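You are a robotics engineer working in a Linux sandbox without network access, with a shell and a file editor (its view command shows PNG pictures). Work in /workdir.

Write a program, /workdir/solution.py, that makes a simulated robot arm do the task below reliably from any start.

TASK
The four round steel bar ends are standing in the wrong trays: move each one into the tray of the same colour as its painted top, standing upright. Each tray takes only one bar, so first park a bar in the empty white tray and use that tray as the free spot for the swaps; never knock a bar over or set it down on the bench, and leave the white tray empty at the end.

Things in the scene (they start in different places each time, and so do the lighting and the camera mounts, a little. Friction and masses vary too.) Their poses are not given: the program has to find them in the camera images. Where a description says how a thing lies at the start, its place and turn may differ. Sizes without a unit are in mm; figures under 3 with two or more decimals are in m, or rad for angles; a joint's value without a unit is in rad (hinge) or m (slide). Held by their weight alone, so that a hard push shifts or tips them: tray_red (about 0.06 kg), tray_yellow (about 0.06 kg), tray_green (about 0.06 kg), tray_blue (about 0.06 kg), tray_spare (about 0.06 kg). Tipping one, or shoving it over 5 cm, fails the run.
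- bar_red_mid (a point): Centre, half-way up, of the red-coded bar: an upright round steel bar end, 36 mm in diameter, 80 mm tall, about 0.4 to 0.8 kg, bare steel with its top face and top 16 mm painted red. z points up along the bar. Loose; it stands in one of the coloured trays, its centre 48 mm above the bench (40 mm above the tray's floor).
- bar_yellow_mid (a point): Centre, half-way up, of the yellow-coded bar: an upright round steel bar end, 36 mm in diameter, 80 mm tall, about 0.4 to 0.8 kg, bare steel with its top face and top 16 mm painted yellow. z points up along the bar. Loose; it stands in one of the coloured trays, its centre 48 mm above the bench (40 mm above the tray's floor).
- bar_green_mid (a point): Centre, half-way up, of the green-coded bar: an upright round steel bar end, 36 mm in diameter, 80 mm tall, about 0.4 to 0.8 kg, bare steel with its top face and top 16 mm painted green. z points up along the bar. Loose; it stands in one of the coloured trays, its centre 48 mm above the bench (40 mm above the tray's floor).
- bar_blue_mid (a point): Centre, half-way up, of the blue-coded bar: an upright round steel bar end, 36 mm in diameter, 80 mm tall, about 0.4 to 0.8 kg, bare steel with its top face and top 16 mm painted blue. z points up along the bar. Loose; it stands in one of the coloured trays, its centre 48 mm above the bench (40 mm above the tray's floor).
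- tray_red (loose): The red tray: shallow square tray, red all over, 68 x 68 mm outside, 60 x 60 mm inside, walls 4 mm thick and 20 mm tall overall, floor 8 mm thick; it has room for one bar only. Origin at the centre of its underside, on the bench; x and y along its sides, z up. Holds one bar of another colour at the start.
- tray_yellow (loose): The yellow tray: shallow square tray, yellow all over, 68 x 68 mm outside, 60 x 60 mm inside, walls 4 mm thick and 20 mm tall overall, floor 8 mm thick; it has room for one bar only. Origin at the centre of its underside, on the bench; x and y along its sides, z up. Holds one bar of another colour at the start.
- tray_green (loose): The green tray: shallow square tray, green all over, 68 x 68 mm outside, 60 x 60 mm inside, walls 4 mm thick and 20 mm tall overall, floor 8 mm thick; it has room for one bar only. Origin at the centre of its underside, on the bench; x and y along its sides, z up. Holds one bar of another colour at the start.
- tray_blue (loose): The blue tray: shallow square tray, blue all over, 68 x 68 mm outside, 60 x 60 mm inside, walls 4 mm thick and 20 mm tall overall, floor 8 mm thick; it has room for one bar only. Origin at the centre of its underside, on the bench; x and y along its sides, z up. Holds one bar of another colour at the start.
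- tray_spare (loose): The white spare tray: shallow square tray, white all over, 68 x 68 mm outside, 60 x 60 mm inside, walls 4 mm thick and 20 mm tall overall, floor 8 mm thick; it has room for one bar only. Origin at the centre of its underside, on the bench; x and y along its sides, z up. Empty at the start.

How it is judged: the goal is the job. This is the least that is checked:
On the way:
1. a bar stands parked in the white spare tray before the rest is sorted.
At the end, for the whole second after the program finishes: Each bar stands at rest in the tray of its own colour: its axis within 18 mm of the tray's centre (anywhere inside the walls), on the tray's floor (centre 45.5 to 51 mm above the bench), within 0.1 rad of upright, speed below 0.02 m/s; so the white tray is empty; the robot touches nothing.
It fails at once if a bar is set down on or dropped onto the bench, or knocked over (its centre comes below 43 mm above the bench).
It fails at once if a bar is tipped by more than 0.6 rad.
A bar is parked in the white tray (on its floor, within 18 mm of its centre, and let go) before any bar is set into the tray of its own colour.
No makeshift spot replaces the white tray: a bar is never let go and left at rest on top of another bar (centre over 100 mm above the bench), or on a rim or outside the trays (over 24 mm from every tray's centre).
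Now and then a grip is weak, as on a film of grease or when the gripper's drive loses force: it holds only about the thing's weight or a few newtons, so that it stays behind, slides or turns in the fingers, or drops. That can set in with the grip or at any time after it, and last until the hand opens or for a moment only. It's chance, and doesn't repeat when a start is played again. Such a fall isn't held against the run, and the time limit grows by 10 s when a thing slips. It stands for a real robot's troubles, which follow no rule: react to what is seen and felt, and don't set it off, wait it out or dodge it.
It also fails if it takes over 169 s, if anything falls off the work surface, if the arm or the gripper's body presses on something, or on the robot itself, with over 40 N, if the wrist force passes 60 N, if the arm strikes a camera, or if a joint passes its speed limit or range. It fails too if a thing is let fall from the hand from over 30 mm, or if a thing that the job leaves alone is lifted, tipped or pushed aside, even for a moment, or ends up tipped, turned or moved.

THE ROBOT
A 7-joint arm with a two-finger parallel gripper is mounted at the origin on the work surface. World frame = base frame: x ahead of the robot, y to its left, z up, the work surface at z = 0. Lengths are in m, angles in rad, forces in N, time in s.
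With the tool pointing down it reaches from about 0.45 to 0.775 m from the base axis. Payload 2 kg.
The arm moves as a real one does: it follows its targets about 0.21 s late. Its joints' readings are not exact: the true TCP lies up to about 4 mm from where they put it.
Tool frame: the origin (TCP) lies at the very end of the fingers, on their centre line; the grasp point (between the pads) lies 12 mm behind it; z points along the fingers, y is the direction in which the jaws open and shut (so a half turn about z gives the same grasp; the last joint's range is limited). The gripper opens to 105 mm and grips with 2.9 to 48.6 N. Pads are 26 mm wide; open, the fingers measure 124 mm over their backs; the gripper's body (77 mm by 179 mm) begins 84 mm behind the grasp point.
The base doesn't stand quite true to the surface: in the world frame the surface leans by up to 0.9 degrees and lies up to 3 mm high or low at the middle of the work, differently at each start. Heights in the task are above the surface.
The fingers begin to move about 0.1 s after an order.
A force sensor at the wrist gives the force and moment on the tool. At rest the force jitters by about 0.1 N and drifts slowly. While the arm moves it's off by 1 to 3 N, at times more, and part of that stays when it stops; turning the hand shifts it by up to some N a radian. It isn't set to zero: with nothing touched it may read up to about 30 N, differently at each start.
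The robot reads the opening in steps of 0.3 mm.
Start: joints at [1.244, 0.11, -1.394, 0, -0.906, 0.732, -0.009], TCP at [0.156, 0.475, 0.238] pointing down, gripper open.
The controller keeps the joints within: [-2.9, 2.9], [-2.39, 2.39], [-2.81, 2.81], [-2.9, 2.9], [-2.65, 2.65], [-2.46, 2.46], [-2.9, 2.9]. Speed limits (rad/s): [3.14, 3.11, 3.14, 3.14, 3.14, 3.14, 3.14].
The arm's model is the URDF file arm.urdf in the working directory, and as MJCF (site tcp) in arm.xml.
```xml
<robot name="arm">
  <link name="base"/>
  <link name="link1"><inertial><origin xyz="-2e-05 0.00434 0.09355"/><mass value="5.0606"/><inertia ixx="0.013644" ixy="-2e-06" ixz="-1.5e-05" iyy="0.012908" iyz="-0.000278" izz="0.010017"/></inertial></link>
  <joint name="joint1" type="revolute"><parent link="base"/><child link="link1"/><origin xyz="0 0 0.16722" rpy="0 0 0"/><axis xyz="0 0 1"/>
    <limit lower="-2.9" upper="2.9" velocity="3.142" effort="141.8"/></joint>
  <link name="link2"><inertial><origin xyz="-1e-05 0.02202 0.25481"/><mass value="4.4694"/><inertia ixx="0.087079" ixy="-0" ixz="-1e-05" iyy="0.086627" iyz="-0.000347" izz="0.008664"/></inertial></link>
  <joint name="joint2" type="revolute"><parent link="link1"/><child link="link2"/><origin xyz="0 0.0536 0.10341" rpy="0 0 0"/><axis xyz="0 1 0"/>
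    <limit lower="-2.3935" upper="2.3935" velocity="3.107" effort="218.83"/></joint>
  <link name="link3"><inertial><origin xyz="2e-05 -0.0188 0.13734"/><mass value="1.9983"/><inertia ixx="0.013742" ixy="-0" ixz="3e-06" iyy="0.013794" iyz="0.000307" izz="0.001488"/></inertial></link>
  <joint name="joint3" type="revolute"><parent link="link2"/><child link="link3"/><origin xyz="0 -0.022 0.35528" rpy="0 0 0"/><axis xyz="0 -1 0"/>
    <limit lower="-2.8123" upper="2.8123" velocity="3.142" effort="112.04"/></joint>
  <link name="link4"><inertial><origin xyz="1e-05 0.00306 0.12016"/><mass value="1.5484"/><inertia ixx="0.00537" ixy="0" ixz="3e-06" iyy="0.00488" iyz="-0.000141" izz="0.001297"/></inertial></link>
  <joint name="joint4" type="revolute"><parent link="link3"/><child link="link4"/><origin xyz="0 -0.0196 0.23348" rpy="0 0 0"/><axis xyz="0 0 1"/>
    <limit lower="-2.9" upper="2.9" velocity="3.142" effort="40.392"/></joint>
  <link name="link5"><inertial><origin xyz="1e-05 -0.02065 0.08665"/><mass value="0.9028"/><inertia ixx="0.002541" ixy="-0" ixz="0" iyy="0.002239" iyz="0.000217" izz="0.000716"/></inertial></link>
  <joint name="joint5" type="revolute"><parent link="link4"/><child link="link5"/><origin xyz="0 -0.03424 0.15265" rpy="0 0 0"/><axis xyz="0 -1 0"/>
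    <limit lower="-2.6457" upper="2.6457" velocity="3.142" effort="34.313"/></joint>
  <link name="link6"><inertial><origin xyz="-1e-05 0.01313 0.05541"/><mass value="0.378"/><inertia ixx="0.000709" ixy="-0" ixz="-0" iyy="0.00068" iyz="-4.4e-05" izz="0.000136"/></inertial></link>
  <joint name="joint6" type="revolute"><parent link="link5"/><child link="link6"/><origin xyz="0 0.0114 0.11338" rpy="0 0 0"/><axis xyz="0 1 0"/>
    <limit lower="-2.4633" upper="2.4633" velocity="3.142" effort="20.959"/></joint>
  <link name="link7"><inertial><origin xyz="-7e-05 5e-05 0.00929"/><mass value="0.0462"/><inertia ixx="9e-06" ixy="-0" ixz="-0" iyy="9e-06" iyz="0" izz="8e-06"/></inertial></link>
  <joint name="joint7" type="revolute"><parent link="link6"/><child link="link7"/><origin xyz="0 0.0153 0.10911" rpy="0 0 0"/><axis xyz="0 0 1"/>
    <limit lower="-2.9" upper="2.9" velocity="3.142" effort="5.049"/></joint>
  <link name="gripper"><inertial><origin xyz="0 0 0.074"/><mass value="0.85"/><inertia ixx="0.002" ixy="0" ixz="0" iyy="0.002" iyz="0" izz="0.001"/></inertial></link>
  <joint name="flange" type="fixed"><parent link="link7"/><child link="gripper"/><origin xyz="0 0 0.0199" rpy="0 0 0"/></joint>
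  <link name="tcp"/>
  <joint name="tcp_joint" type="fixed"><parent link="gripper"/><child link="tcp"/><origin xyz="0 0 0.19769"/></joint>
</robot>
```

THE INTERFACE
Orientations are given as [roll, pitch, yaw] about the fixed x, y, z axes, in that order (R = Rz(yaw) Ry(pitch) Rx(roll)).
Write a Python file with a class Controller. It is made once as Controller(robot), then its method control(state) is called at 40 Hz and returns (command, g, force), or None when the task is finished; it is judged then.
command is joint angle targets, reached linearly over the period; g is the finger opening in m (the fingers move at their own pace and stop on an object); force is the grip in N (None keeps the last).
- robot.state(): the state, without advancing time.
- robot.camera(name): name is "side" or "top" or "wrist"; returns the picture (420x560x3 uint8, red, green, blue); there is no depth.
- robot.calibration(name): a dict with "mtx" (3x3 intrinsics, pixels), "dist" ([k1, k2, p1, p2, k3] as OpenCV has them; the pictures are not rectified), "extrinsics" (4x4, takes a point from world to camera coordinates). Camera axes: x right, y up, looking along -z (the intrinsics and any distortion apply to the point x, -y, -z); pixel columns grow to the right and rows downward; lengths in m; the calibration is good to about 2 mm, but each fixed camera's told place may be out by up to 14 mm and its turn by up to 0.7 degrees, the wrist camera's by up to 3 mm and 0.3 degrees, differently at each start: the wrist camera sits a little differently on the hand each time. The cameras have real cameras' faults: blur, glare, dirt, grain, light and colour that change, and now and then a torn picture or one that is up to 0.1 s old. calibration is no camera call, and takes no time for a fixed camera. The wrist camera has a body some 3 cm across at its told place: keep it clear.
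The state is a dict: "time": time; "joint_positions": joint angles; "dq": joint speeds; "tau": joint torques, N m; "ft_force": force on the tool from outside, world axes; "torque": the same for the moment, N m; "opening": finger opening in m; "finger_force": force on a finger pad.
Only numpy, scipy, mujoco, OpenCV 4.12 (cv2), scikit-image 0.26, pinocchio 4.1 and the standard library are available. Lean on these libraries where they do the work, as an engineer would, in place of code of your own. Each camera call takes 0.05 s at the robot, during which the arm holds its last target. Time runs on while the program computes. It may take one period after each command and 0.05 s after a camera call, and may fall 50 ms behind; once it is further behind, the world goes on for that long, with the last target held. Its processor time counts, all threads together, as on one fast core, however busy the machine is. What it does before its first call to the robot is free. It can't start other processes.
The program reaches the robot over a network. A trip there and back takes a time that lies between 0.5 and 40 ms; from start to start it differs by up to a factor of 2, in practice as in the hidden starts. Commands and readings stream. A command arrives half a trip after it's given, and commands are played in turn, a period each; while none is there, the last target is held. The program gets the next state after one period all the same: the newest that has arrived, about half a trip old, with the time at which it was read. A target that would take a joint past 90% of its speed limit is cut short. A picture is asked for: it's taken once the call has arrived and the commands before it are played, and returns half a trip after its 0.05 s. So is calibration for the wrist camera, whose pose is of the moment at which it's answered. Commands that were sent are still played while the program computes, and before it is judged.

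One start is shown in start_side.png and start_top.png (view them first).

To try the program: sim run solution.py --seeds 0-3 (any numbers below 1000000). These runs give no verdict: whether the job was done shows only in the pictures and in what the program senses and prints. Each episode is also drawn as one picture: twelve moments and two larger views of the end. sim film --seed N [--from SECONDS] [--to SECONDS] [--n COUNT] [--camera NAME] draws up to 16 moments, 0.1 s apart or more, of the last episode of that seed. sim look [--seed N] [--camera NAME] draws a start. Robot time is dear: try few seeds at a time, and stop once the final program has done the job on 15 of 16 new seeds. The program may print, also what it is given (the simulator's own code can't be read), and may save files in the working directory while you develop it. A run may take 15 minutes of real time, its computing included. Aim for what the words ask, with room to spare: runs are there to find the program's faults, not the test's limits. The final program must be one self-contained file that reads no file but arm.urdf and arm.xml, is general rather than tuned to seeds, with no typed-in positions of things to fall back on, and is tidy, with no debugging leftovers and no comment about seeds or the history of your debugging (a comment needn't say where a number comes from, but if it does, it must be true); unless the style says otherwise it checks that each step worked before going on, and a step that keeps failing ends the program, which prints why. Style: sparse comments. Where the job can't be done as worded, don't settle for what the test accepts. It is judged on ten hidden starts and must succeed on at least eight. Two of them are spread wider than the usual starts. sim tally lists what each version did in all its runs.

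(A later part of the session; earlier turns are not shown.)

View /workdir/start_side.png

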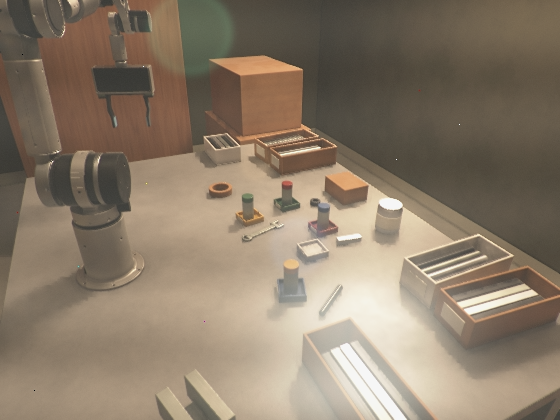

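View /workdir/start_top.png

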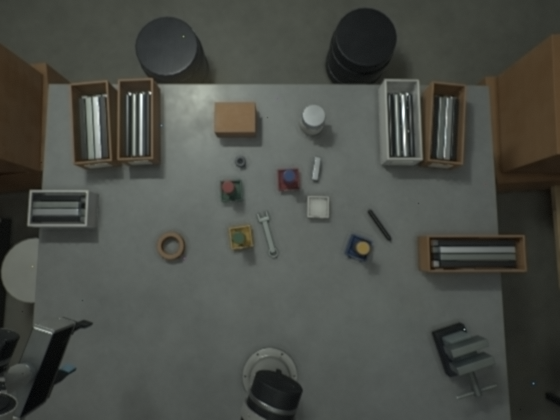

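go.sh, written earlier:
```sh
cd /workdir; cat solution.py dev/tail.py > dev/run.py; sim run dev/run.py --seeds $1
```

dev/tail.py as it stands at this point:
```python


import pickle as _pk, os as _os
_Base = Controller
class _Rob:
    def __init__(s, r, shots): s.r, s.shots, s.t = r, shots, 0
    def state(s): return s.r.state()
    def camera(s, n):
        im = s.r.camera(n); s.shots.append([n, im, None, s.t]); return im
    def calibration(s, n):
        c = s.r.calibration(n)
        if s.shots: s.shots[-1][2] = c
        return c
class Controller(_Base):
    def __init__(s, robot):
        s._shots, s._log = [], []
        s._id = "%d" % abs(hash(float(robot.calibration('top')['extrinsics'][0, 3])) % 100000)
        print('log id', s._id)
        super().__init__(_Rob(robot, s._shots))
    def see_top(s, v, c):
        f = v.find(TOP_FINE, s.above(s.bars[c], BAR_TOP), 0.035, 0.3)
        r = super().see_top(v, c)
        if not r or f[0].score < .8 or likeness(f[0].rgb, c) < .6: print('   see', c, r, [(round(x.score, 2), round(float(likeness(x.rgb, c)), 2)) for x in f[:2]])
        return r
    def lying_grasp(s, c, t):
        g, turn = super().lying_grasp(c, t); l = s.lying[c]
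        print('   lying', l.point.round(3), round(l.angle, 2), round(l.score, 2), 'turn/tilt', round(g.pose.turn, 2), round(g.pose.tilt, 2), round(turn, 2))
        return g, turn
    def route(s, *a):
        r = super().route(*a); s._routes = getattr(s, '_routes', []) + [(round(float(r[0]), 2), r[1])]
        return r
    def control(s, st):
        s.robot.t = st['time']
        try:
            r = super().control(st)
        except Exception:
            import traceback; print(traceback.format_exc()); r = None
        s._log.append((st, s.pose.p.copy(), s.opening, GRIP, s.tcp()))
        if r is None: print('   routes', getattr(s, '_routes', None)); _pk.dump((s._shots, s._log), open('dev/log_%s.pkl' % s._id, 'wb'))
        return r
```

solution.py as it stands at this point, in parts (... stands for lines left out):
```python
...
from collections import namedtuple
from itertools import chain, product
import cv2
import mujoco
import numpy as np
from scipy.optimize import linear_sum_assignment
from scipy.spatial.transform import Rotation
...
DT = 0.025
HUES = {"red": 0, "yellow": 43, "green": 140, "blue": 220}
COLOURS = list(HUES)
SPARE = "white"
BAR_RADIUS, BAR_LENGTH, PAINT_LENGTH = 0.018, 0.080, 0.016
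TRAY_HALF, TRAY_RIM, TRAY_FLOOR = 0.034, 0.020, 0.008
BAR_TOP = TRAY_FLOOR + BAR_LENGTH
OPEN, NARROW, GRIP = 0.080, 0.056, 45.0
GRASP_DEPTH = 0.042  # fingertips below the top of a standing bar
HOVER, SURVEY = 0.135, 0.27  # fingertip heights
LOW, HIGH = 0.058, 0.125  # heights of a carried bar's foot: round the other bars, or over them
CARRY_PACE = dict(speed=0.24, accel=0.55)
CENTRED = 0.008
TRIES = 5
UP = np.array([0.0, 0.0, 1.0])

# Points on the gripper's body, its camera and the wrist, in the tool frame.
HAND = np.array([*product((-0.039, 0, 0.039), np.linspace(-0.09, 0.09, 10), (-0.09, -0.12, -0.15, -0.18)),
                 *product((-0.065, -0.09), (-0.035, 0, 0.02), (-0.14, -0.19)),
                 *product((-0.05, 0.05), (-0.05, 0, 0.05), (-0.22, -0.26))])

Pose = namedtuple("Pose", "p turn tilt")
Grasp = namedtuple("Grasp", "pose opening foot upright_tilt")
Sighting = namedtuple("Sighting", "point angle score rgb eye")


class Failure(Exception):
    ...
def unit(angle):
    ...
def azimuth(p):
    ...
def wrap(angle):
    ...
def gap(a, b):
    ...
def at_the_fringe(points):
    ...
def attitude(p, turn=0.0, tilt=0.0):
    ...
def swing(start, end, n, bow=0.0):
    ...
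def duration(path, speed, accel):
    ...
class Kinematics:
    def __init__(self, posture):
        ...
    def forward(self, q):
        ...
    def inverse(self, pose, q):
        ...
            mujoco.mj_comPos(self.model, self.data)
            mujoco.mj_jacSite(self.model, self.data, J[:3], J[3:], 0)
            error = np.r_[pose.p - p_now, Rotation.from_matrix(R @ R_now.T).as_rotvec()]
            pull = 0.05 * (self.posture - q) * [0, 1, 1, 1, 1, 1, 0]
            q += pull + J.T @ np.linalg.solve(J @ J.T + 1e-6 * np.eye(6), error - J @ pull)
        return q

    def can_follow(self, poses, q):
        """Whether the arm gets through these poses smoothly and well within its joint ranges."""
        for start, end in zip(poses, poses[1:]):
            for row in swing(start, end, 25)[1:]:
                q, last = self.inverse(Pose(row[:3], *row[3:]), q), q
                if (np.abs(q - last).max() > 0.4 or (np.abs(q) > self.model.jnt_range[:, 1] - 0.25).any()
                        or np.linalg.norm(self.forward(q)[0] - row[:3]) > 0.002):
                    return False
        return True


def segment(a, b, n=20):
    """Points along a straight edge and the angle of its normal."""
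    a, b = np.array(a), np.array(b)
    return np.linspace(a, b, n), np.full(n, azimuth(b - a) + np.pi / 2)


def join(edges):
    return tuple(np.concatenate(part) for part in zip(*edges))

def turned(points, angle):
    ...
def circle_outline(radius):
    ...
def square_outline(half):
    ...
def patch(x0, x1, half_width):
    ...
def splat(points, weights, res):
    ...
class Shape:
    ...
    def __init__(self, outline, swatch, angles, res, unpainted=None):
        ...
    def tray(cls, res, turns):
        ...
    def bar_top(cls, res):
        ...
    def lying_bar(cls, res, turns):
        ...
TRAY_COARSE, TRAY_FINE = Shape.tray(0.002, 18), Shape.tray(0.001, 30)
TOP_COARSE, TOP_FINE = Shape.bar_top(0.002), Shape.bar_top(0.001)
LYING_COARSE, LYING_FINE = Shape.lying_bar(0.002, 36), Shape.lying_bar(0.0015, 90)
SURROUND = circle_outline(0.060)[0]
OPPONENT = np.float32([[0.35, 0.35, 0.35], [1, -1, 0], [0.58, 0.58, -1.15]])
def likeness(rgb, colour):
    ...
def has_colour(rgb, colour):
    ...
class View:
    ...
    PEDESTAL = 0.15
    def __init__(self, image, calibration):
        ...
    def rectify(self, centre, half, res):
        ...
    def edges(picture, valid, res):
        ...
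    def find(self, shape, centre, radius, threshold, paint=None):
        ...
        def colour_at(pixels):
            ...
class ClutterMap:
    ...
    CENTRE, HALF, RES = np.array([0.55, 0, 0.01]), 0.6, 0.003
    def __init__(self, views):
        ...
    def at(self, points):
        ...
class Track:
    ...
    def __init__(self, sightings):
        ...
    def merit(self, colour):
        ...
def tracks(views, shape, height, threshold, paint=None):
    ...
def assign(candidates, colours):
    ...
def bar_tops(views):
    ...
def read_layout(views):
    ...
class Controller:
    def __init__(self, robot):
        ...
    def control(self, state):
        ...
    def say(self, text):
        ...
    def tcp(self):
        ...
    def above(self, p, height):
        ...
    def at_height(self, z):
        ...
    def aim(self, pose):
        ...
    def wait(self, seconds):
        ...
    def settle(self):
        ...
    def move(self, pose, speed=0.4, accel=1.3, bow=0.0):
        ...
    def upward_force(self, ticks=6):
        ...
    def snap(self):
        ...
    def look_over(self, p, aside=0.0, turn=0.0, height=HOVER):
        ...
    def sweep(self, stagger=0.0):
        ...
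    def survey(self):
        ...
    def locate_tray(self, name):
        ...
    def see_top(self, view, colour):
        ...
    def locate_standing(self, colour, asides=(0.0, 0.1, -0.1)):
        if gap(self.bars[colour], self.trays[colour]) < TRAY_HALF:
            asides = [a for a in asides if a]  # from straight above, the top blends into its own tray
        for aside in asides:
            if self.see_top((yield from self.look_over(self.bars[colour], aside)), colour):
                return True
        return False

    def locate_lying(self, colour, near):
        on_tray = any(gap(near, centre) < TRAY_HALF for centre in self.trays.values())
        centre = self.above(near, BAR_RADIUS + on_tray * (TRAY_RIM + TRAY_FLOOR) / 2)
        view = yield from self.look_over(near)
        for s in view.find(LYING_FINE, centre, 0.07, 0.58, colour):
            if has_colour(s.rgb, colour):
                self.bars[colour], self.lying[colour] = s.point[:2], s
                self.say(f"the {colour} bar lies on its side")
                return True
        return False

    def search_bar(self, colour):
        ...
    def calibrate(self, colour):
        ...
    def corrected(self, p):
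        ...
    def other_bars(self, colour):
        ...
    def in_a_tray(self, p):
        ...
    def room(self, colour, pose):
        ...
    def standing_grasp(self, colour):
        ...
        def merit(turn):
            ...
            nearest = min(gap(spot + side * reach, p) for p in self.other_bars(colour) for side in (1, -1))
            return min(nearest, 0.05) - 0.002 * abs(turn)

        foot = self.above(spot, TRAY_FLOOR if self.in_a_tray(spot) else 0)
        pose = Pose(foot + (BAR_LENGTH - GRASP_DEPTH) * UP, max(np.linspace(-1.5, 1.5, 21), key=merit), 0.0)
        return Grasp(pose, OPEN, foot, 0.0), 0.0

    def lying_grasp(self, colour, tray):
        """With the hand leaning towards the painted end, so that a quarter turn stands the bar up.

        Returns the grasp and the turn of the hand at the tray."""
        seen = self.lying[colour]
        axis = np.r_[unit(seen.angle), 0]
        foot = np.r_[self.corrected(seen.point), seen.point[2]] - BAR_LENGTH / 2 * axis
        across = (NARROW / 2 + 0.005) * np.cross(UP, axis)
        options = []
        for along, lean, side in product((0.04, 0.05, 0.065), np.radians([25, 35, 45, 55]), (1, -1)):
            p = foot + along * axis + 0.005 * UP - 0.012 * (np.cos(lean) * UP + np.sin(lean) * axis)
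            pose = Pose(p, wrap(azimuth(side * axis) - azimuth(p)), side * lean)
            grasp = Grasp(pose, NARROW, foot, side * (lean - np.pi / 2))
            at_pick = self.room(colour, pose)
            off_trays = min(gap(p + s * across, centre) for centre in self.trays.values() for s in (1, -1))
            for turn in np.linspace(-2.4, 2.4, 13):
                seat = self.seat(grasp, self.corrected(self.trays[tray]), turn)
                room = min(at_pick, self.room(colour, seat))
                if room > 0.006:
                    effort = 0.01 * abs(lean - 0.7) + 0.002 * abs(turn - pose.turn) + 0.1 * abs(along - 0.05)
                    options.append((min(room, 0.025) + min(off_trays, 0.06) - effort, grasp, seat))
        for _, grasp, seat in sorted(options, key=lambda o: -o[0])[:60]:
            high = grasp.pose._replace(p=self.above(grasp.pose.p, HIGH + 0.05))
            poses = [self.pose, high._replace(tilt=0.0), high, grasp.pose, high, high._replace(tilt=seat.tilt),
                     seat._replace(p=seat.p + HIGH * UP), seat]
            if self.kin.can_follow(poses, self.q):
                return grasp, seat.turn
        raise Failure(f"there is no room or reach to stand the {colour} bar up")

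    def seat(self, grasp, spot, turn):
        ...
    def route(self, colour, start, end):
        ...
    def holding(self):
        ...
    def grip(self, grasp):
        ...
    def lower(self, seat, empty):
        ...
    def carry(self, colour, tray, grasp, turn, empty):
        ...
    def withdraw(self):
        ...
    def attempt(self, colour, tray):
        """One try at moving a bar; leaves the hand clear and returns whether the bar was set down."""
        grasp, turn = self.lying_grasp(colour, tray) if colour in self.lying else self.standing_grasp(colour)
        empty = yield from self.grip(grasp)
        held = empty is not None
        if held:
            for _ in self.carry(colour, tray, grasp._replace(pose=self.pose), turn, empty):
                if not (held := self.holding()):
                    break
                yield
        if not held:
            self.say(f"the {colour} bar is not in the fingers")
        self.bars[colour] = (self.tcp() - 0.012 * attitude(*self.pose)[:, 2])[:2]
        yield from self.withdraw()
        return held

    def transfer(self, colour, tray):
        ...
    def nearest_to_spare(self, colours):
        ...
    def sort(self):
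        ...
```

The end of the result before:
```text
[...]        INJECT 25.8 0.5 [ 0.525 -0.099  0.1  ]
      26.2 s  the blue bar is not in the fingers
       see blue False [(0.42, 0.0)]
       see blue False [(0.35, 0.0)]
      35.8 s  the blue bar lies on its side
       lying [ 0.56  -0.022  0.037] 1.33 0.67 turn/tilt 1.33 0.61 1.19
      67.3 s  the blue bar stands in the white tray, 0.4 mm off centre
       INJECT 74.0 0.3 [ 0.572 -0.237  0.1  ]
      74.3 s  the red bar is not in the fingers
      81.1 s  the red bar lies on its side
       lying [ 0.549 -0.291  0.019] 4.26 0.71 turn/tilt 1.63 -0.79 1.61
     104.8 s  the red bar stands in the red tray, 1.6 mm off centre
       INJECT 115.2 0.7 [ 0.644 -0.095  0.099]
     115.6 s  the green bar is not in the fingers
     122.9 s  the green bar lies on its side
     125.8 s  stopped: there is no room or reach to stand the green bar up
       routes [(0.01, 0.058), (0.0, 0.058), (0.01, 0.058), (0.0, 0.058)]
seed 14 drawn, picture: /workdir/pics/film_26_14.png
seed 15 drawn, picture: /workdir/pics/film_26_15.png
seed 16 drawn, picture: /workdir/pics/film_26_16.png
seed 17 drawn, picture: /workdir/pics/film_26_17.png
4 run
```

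```bash
cd /workdir; for i in 22218 66739 13848; do cp dev/log_$i.pkl dev/nr_$i.pkl; done; python3 -c "
import pickle,cv2,numpy as np
R=[]
for i in (22218,66739,13848):
    sh,log=pickle.load(open(f'dev/nr_{i}.pkl','rb')); R.append(np.vstack([sh[k][1][:300] for k in (-3,-2,-1)]))
cv2.imwrite('dev/m.png',np.hstack(R)[...,::-1])"
```

View /workdir/dev/m.png

View /workdir/pics/film_26_14.png

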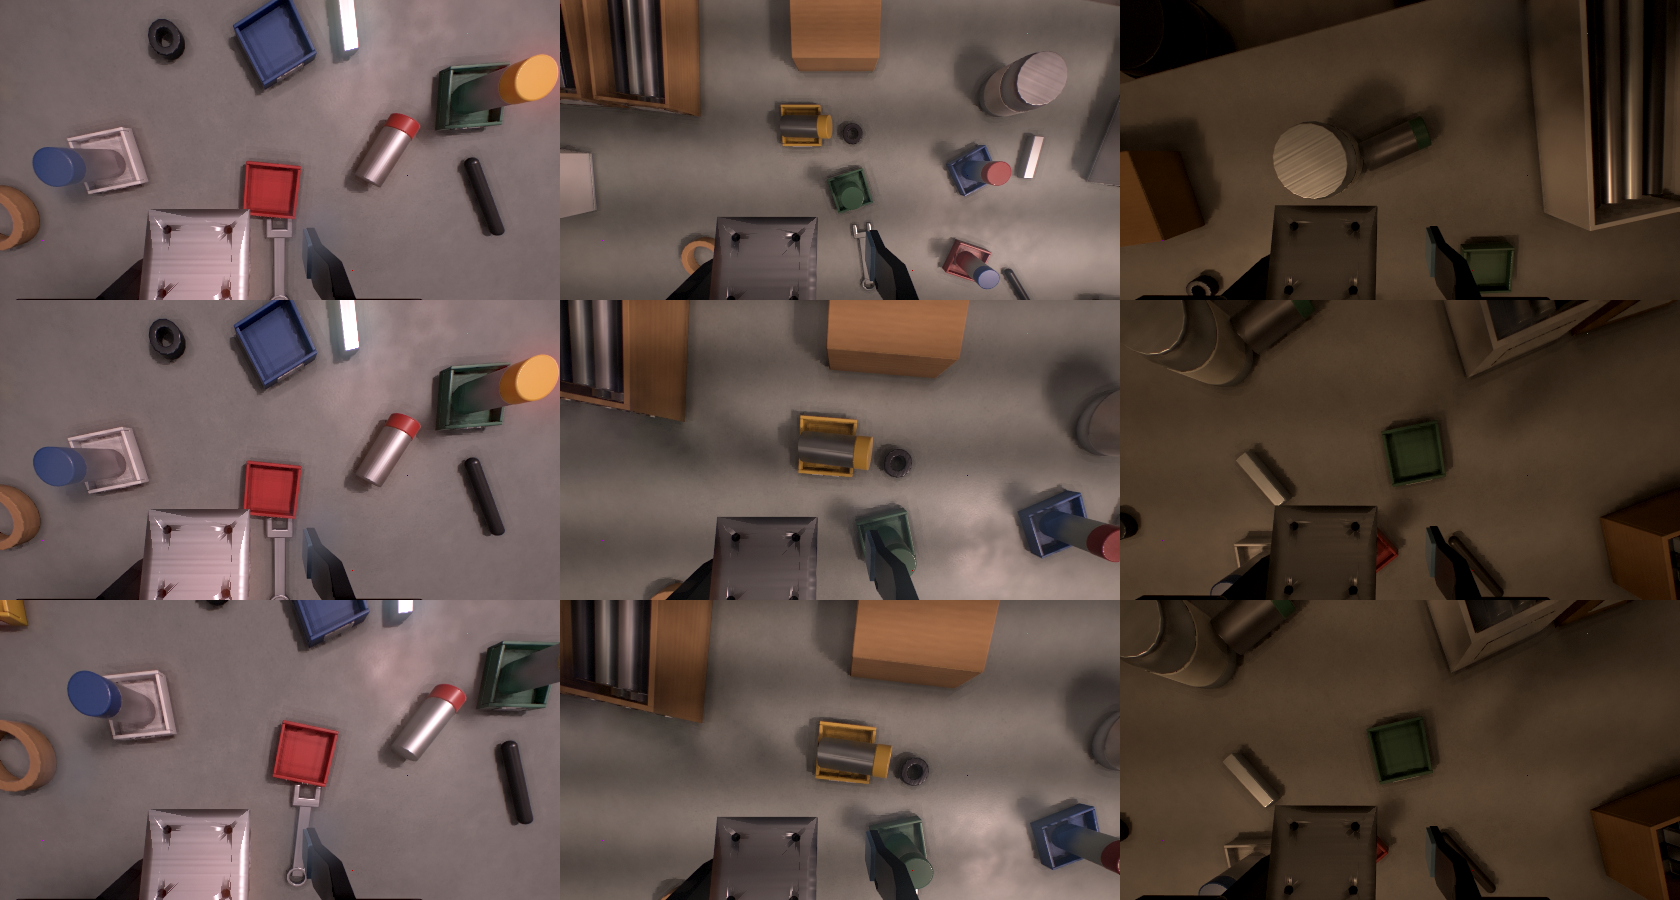

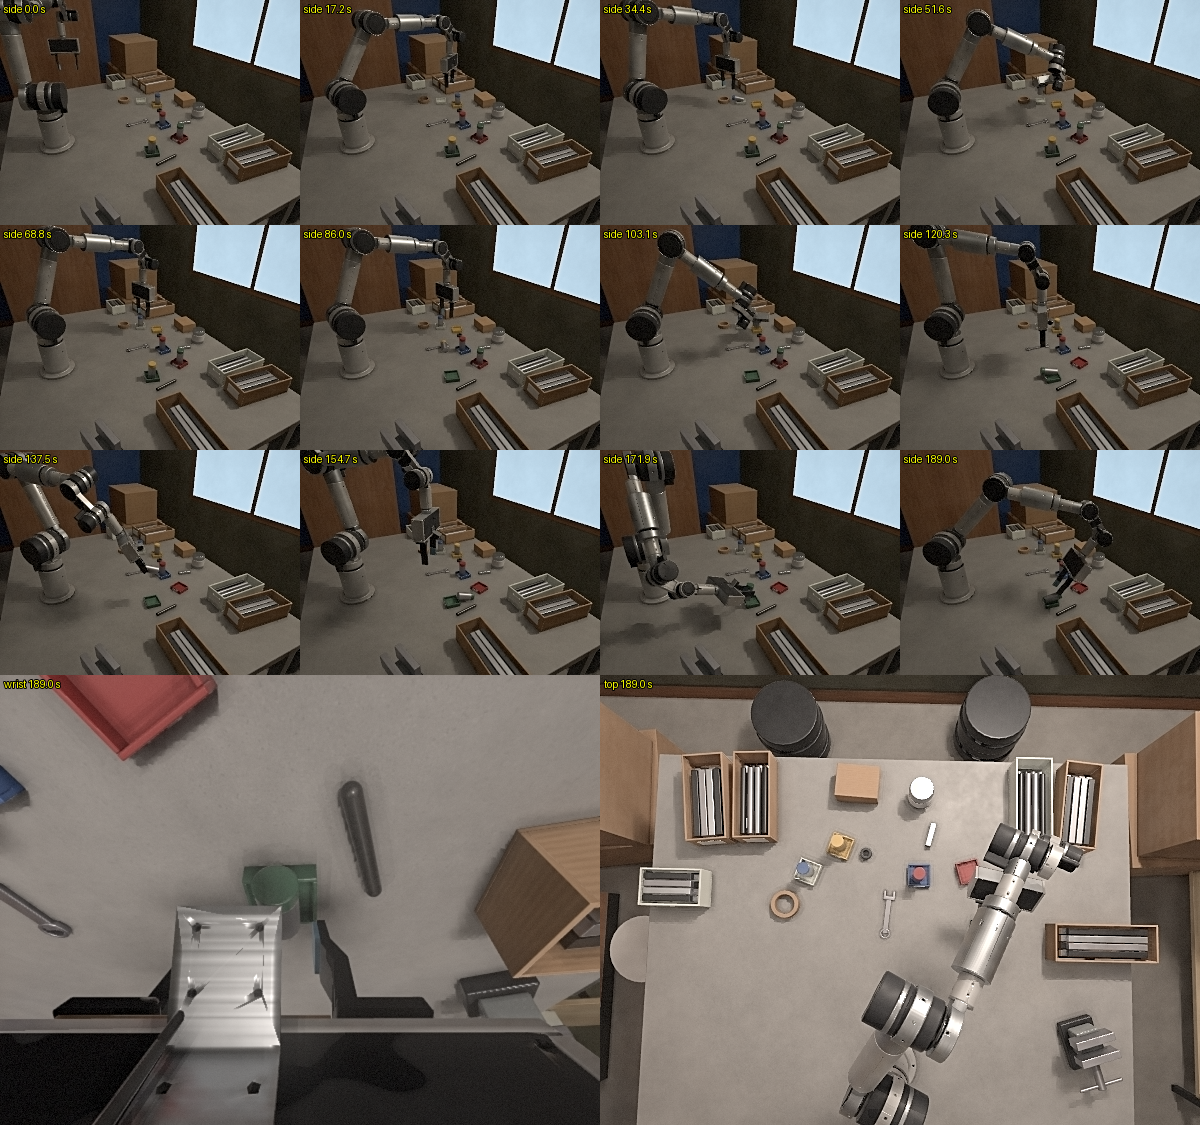

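```bash
cd /workdir; python3 - <<'E'
s=open('solution.py').read()
def rep(a,b):
    global s
    assert s.count(a)==1,a
    s=s.replace(a,b)
def between(a,b,new):
    global s
    i=s.index(a); j=s.index(b,i); s=s[:i]+new+s[j:]
rep("(-0.22, -0.26))])","(-0.22, -0.26, -0.30, -0.34))])")
between("    def can_follow","def segment",'''    def can_follow(self, poses, q):
        """Whether the arm gets through these poses smoothly, within its ranges and with the wrist off the base."""
        for start, end in zip(poses, poses[1:]):
            for row in swing(start, end, 25)[1:]:
                q, last = self.inverse(Pose(row[:3], *row[3:]), q), q
                miss = np.linalg.norm(self.forward(q)[0] - row[:3])
                wrist = self.data.xpos[-4:]
                if (miss > 0.002 or np.abs(q - last).max() > 0.4
                        or (np.abs(q) > self.model.jnt_range[:, 1] - 0.25).any()
                        or np.hypot(wrist[:, 0], wrist[:, 1]).min() < 0.2):
                    return False
        return True


''')
between("    def locate_lying","        for s in view.find(LYING_FINE",'''    def locate_lying(self, colour, near):
        view = yield from self.look_over(near)
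''')
rep("view.find(LYING_FINE, centre, 0.07, 0.58, colour)","view.find(LYING_FINE, self.above(near, BAR_RADIUS + 0.005), 0.07, 0.56, colour)")
rep("self.lying[colour] = s.point[:2], s\n","self.lying[colour] = s.point[:2], s.angle\n")
between("    def lying_grasp","        for _, grasp, seat in sorted",'''    def resting(self, colour):
        """Height of a lying bar's centre, and its slope up towards the painted end, where a tray props it."""
        spot = self.bars[colour]
        tray = min(self.trays.values(), key=lambda centre: gap(centre, spot))
        ahead, aside = turned(tray - spot, -self.lying[colour])
        if abs(aside) > TRAY_HALF or abs(ahead) > TRAY_HALF + BAR_LENGTH / 2 - 0.004:
            return BAR_RADIUS, 0.0
        if abs(ahead) < 0.007:  # across both rims
            return BAR_RADIUS + TRAY_RIM, 0.0
        if abs(ahead) < TRAY_HALF:  # one end on the tray's floor
            return BAR_RADIUS + 0.016, -0.22 * np.sign(ahead)
        return BAR_RADIUS + 0.012, 0.3 * np.sign(ahead)  # one end on the bench

    def lying_grasp(self, colour, tray):
        """With the hand leaning towards the painted end, so that a quarter turn stands the bar up."""
        height, slope = self.resting(colour)
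        level = np.r_[unit(self.lying[colour]), 0]
        axis = np.cos(slope) * level + np.sin(slope) * UP
        foot = self.above(self.corrected(self.bars[colour]), height) - BAR_LENGTH / 2 * axis
        across = (NARROW / 2 + 0.005) * np.cross(UP, level)
        options = []
        for along, lean, side in product((0.04, 0.05, 0.065), np.radians([5, 15, 25, 35, 45, 55]), (1, -1)):
            p = foot + along * axis + 0.005 * UP - 0.012 * (np.cos(lean) * UP + np.sin(lean) * level)
            pose = Pose(p, wrap(azimuth(side * level) - azimuth(p)), side * lean)
            grasp = Grasp(pose, NARROW, foot, side * (lean + slope - np.pi / 2))
            at_pick = self.room(colour, pose)
            off_trays = min(gap(p + s * across, centre) for centre in self.trays.values() for s in (1, -1))
            for turn in np.linspace(-2.4, 2.4, 17):
                seat = self.seat(grasp, self.corrected(self.trays[tray]), turn)
                room = min(at_pick, self.room(colour, seat))
                if room > 0.006:
                    effort = 0.01 * abs(lean - 0.7) + 0.002 * abs(turn - pose.turn) + 0.1 * abs(along - 0.05)
                    options.append((min(room, 0.025) + min(off_trays, 0.06) - effort, grasp, seat))
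''')
rep("[:60]:","[:100]:")
rep('''        grasp, turn = self.lying_grasp(colour, tray) if colour in self.lying else self.standing_grasp(colour)
''','''        grasp, turn_at_tray = self.lying_grasp(colour, tray) if colour in self.lying else self.standing_grasp(colour)
''')
rep("grasp._replace(pose=self.pose), turn, empty)","grasp._replace(pose=self.pose), turn_at_tray, empty)")
open('solution.py','w').write(s)
t=open('dev/tail.py').read()
t=t.replace("l.point.round(3), round(l.angle, 2), round(l.score, 2)","s.bars[c].round(3), round(l, 2), s.resting(c)")
open('dev/tail.py','w').write(t)
E
cat > dev/t5.py <<'E'
import sys,glob,pickle,time; sys.path.insert(0,'.')
from solution import *
for i,c,tr,occ in ((22218,'red','red',{'blue':'white'}),(66739,'yellow','yellow',{'green':'green'})):
    sh,log=pickle.load(open(f'dev/nr_{i}.pkl','rb'))
    class R:
        def state(s): return log[0][0]
        def calibration(s,n): return sh[0][2]
    C=Controller(R()); V=[View(s[1],s[2]) for s in sh[:8]]
    C.sweep=lambda st:(lambda:(yield from ()) or V)()
    list(C.survey())
    for k,v in occ.items(): C.bars[k]=C.trays[v]
    v=View(sh[-1][1],sh[-1][2]); s=v.find(LYING_COARSE,np.r_[v.eye[:2],.023],.2,.5,c)[0]
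    C.bars[c],C.lying[c]=s.point[:2],s.angle
    C.q=log[-1][0]['joint_positions']; C.pose=Pose(log[-1][1],0.,0.)
    t=time.time()
    try: print(C.resting(c),C.lying_grasp(c,tr))
    except Failure as e: print(e)
    print(time.time()-t)
E
python3 dev/t5.py; bash dev/go.sh 30-37
```

```text
   0.0 s  found red in blue, yellow in green, green in yellow, blue in red
there is no room or reach to stand the red bar up
0.15939927101135254
   0.0 s  found red in blue, yellow in green, green in yellow, blue in red
there is no room or reach to stand the yellow bar up
0.06968450546264648
seed 30: ran (92.67 s, 2.36 s of it while the program computed)
  peaks (forces smoothed over 0.04 s; joint_speed as a share of its limit): {'wrist_N': 9.07, 'joint_speed': 0.49}
  printed:
    log id 25640
      10.4 s  found red in green, yellow in blue, green in yellow, blue in red
      31.5 s  the green bar stands in the white tray, 1.5 mm off centre
      45.9 s  the yellow bar stands in the yellow tray, 0.7 mm off centre
      60.0 s  the blue bar stands in the blue tray, 0.5 mm off centre
       see red True [(0.8, 1.0), (0.33, 0.99)]
      74.1 s  the red bar stands in the red tray, 0.8 mm off centre
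       see green True [(0.79, 0.54), (0.39, 1.0)]
      91.3 s  the green bar stands in the green tray, 1.0 mm off centre
      91.3 s  all bars stand in their own trays
       routes [(-0.02, 0.058), (-0.05, 0.058), (0.0, 0.058), (0.09, 0.058), (-0.16, 0.058)]
seed 31: ran (106.87 s, 2.57 s of it while the program computed)
  peaks (forces smoothed over 0.04 s; joint_speed as a share of its limit): {'wrist_N': 7.84, 'joint_speed': 0.49}
  printed:
    log id 85152
      10.4 s  found red in blue, yellow in green, green in yellow, blue in red
      32.1 s  the red bar stands in the white tray, 0.5 mm off centre
      47.7 s  the blue bar stands in the blue tray, 1.2 mm off centre
       see red True [(0.76, 0.96), (0.51, 0.88)]
      62.2 s  the red bar stands in the red tray, 1.4 mm off centre
      75.9 s  the green bar stands in the white tray, 1.4 mm off centre
      91.1 s  the yellow bar stands in the yellow tray, 0.4 mm off centre
       see green True [(0.75, 1.0), (0.5, 0.89)]
     105.5 s  the green bar stands in the green tray, 0.6 mm off centre
     105.5 s  all bars stand in their own trays
       routes [(0.02, 0.058), (-0.13, 0.058), (0.07, 0.058), (0.06, 0.058), (0.06, 0.058), (0.08, 0.058)]
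seed 32: ran (111.62 s, 2.71 s of it while the program computed)
  peaks (forces smoothed over 0.04 s; joint_speed as a share of its limit): {'wrist_N': 8.92, 'joint_speed': 0.49}
  printed:
    log id 58884
      10.4 s  found red in green, yellow in blue, green in red, blue in yellow
      31.2 s  the yellow bar stands in the white tray, 0.4 mm off centre
       see blue True [(0.81, 0.5)]
      47.1 s  the blue bar stands in the blue tray, 0.9 mm off centre
       see yellow True [(0.75, 1.0), (0.42, 1.0)]
      65.0 s  the yellow bar stands in the yellow tray, 1.1 mm off centre
      80.4 s  the green bar stands in the white tray, 0.9 mm off centre
      94.4 s  the red bar stands in the red tray, 1.1 mm off centre
       see green True [(0.69, 0.92), (0.48, 0.74)]
     110.2 s  the green bar stands in the green tray, 0.5 mm off centre
     110.2 s  all bars stand in their own trays
       routes [(0.01, 0.058), (0.06, 0.058), (-0.04, 0.058), (0.09, 0.058), (0.05, 0.058), (-0.17, 0.058)]
seed 33: ran (101.03 s, 2.57 s of it while the program computed)
  peaks (forces smoothed over 0.04 s; joint_speed as a share of its limit): {'wrist_N': 9.69, 'joint_speed': 0.49}
  printed:
    log id 94308
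      10.4 s  found red in blue, yellow in green, green in yellow, blue in red
      31.2 s  the red bar stands in the white tray, 0.7 mm off centre
      43.6 s  the blue bar stands in the blue tray, 0.6 mm off centre
      57.1 s  the red bar stands in the red tray, 1.7 mm off centre
      70.3 s  the yellow bar stands in the white tray, 0.9 mm off centre
      84.7 s  the green bar stands in the green tray, 0.8 mm off centre
      99.6 s  the yellow bar stands in the yellow tray, 1.3 mm off centre
      99.6 s  all bars stand in their own trays
       routes [(0.01, 0.058), (0.01, 0.058), (-0.06, 0.058), (0.01, 0.058), (0.06, 0.058), (0.04, 0.058)]
seed 34: ran (92.27 s, 2.28 s of it while the program computed)
  peaks (forces smoothed over 0.04 s; joint_speed as a share of its limit): {'wrist_N': 11.4, 'joint_speed': 0.49}
  printed:
    log id 6880
      10.4 s  found red in blue, yellow in green, green in red, blue in yellow
       see green True [(0.77, 0.81), (0.37, 0.05)]
      31.8 s  the green bar stands in the white tray, 1.9 mm off centre
      47.5 s  the red bar stands in the red tray, 1.7 mm off centre
      61.9 s  the blue bar stands in the blue tray, 0.5 mm off centre
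      75.2 s  the yellow bar stands in the yellow tray, 1.4 mm off centre
       see green True [(0.79, 1.0)]
      90.9 s  the green bar stands in the green tray, 0.6 mm off centre
      90.9 s  all bars stand in their own trays
       routes [(-0.02, 0.058), (0.06, 0.058), (0.03, 0.058), (0.02, 0.058), (-0.02, 0.058)]
seed 35: ran (99.22 s, 2.46 s of it while the program computed)
  peaks (forces smoothed over 0.04 s; joint_speed as a share of its limit): {'wrist_N': 10.41, 'joint_speed': 0.49}
  printed:
    log id 5890
      10.4 s  found red in blue, yellow in green, green in red, blue in yellow
      31.4 s  the green bar stands in the white tray, 1.3 mm off centre
       see red True [(0.74, 1.0)]
      48.5 s  the red bar stands in the red tray, 0.9 mm off centre
      64.6 s  the blue bar stands in the blue tray, 0.6 mm off centre
      80.2 s  the yellow bar stands in the yellow tray, 0.6 mm off centre
      97.8 s  the green bar stands in the green tray, 0.3 mm off centre
      97.8 s  all bars stand in their own trays
       routes [(0.0, 0.058), (0.1, 0.058), (0.04, 0.058), (-0.06, 0.058), (-0.05, 0.058)]
seed 36: ran (118.46 s, 2.51 s of it while the program computed)
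  peaks (forces smoothed over 0.04 s; joint_speed as a share of its limit): {'wrist_N': 10.45, 'joint_speed': 0.49}
  printed:
    log id 94128
      10.4 s  found red in blue, yellow in green, green in yellow, blue in red
      33.9 s  the yellow bar stands in the white tray, 0.7 mm off centre
      50.2 s  the green bar stands in the green tray, 1.5 mm off centre
      57.8 s  the yellow bar is not in the fingers
      72.5 s  the yellow bar stands in the yellow tray, 1.0 mm off centre
      88.5 s  the blue bar stands in the white tray, 0.6 mm off centre
     101.8 s  the red bar stands in the red tray, 0.3 mm off centre
     117.0 s  the blue bar stands in the blue tray, 0.7 mm off centre
     117.0 s  all bars stand in their own trays
       routes [(-0.1, 0.058), (-0.2, 0.058), (0.14, 0.058), (0.13, 0.058), (-0.1, 0.058), (0.0, 0.058), (-0.04, 0.058)]
seed 37: ran (114.47 s, 2.44 s of it while the program computed)
  peaks (forces smoothed over 0.04 s; joint_speed as a share of its limit): {'wrist_N': 8.85, 'joint_speed': 0.49}
  printed:
    log id 98360
      10.4 s  found red in green, yellow in blue, green in red, blue in yellow
      31.0 s  the blue bar stands in the white tray, 0.7 mm off centre
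      47.0 s  the yellow bar stands in the yellow tray, 0.9 mm off centre
      63.5 s  the blue bar stands in the blue tray, 0.9 mm off centre
      70.4 s  the red bar is not in the fingers
      83.2 s  the red bar stands in the white tray, 0.7 mm off centre
      97.1 s  the green bar stands in the green tray, 1.5 mm off centre
     113.0 s  the red bar stands in the red tray, 1.6 mm off centre
     113.0 s  all bars stand in their own trays
       routes [(0.0, 0.058), (-0.05, 0.058), (-0.07, 0.058), (0.0, 0.058), (-0.01, 0.058), (-0.04, 0.058), (0.03, 0.058)]
seed 30 drawn, picture: /workdir/pics/film_34_30.png
seed 31 drawn, picture: /workdir/pics/film_34_31.png
seed 32 drawn, picture: /workdir/pics/film_34_32.png
seed 33 drawn, picture: /workdir/pics/film_34_33.png
seed 34 drawn, picture: /workdir/pics/film_34_34.png
seed 35 drawn, picture: /workdir/pics/film_34_35.png
seed 36 drawn, picture: /workdir/pics/film_34_36.png
seed 37 drawn, picture: /workdir/pics/film_34_37.png
8 run
```

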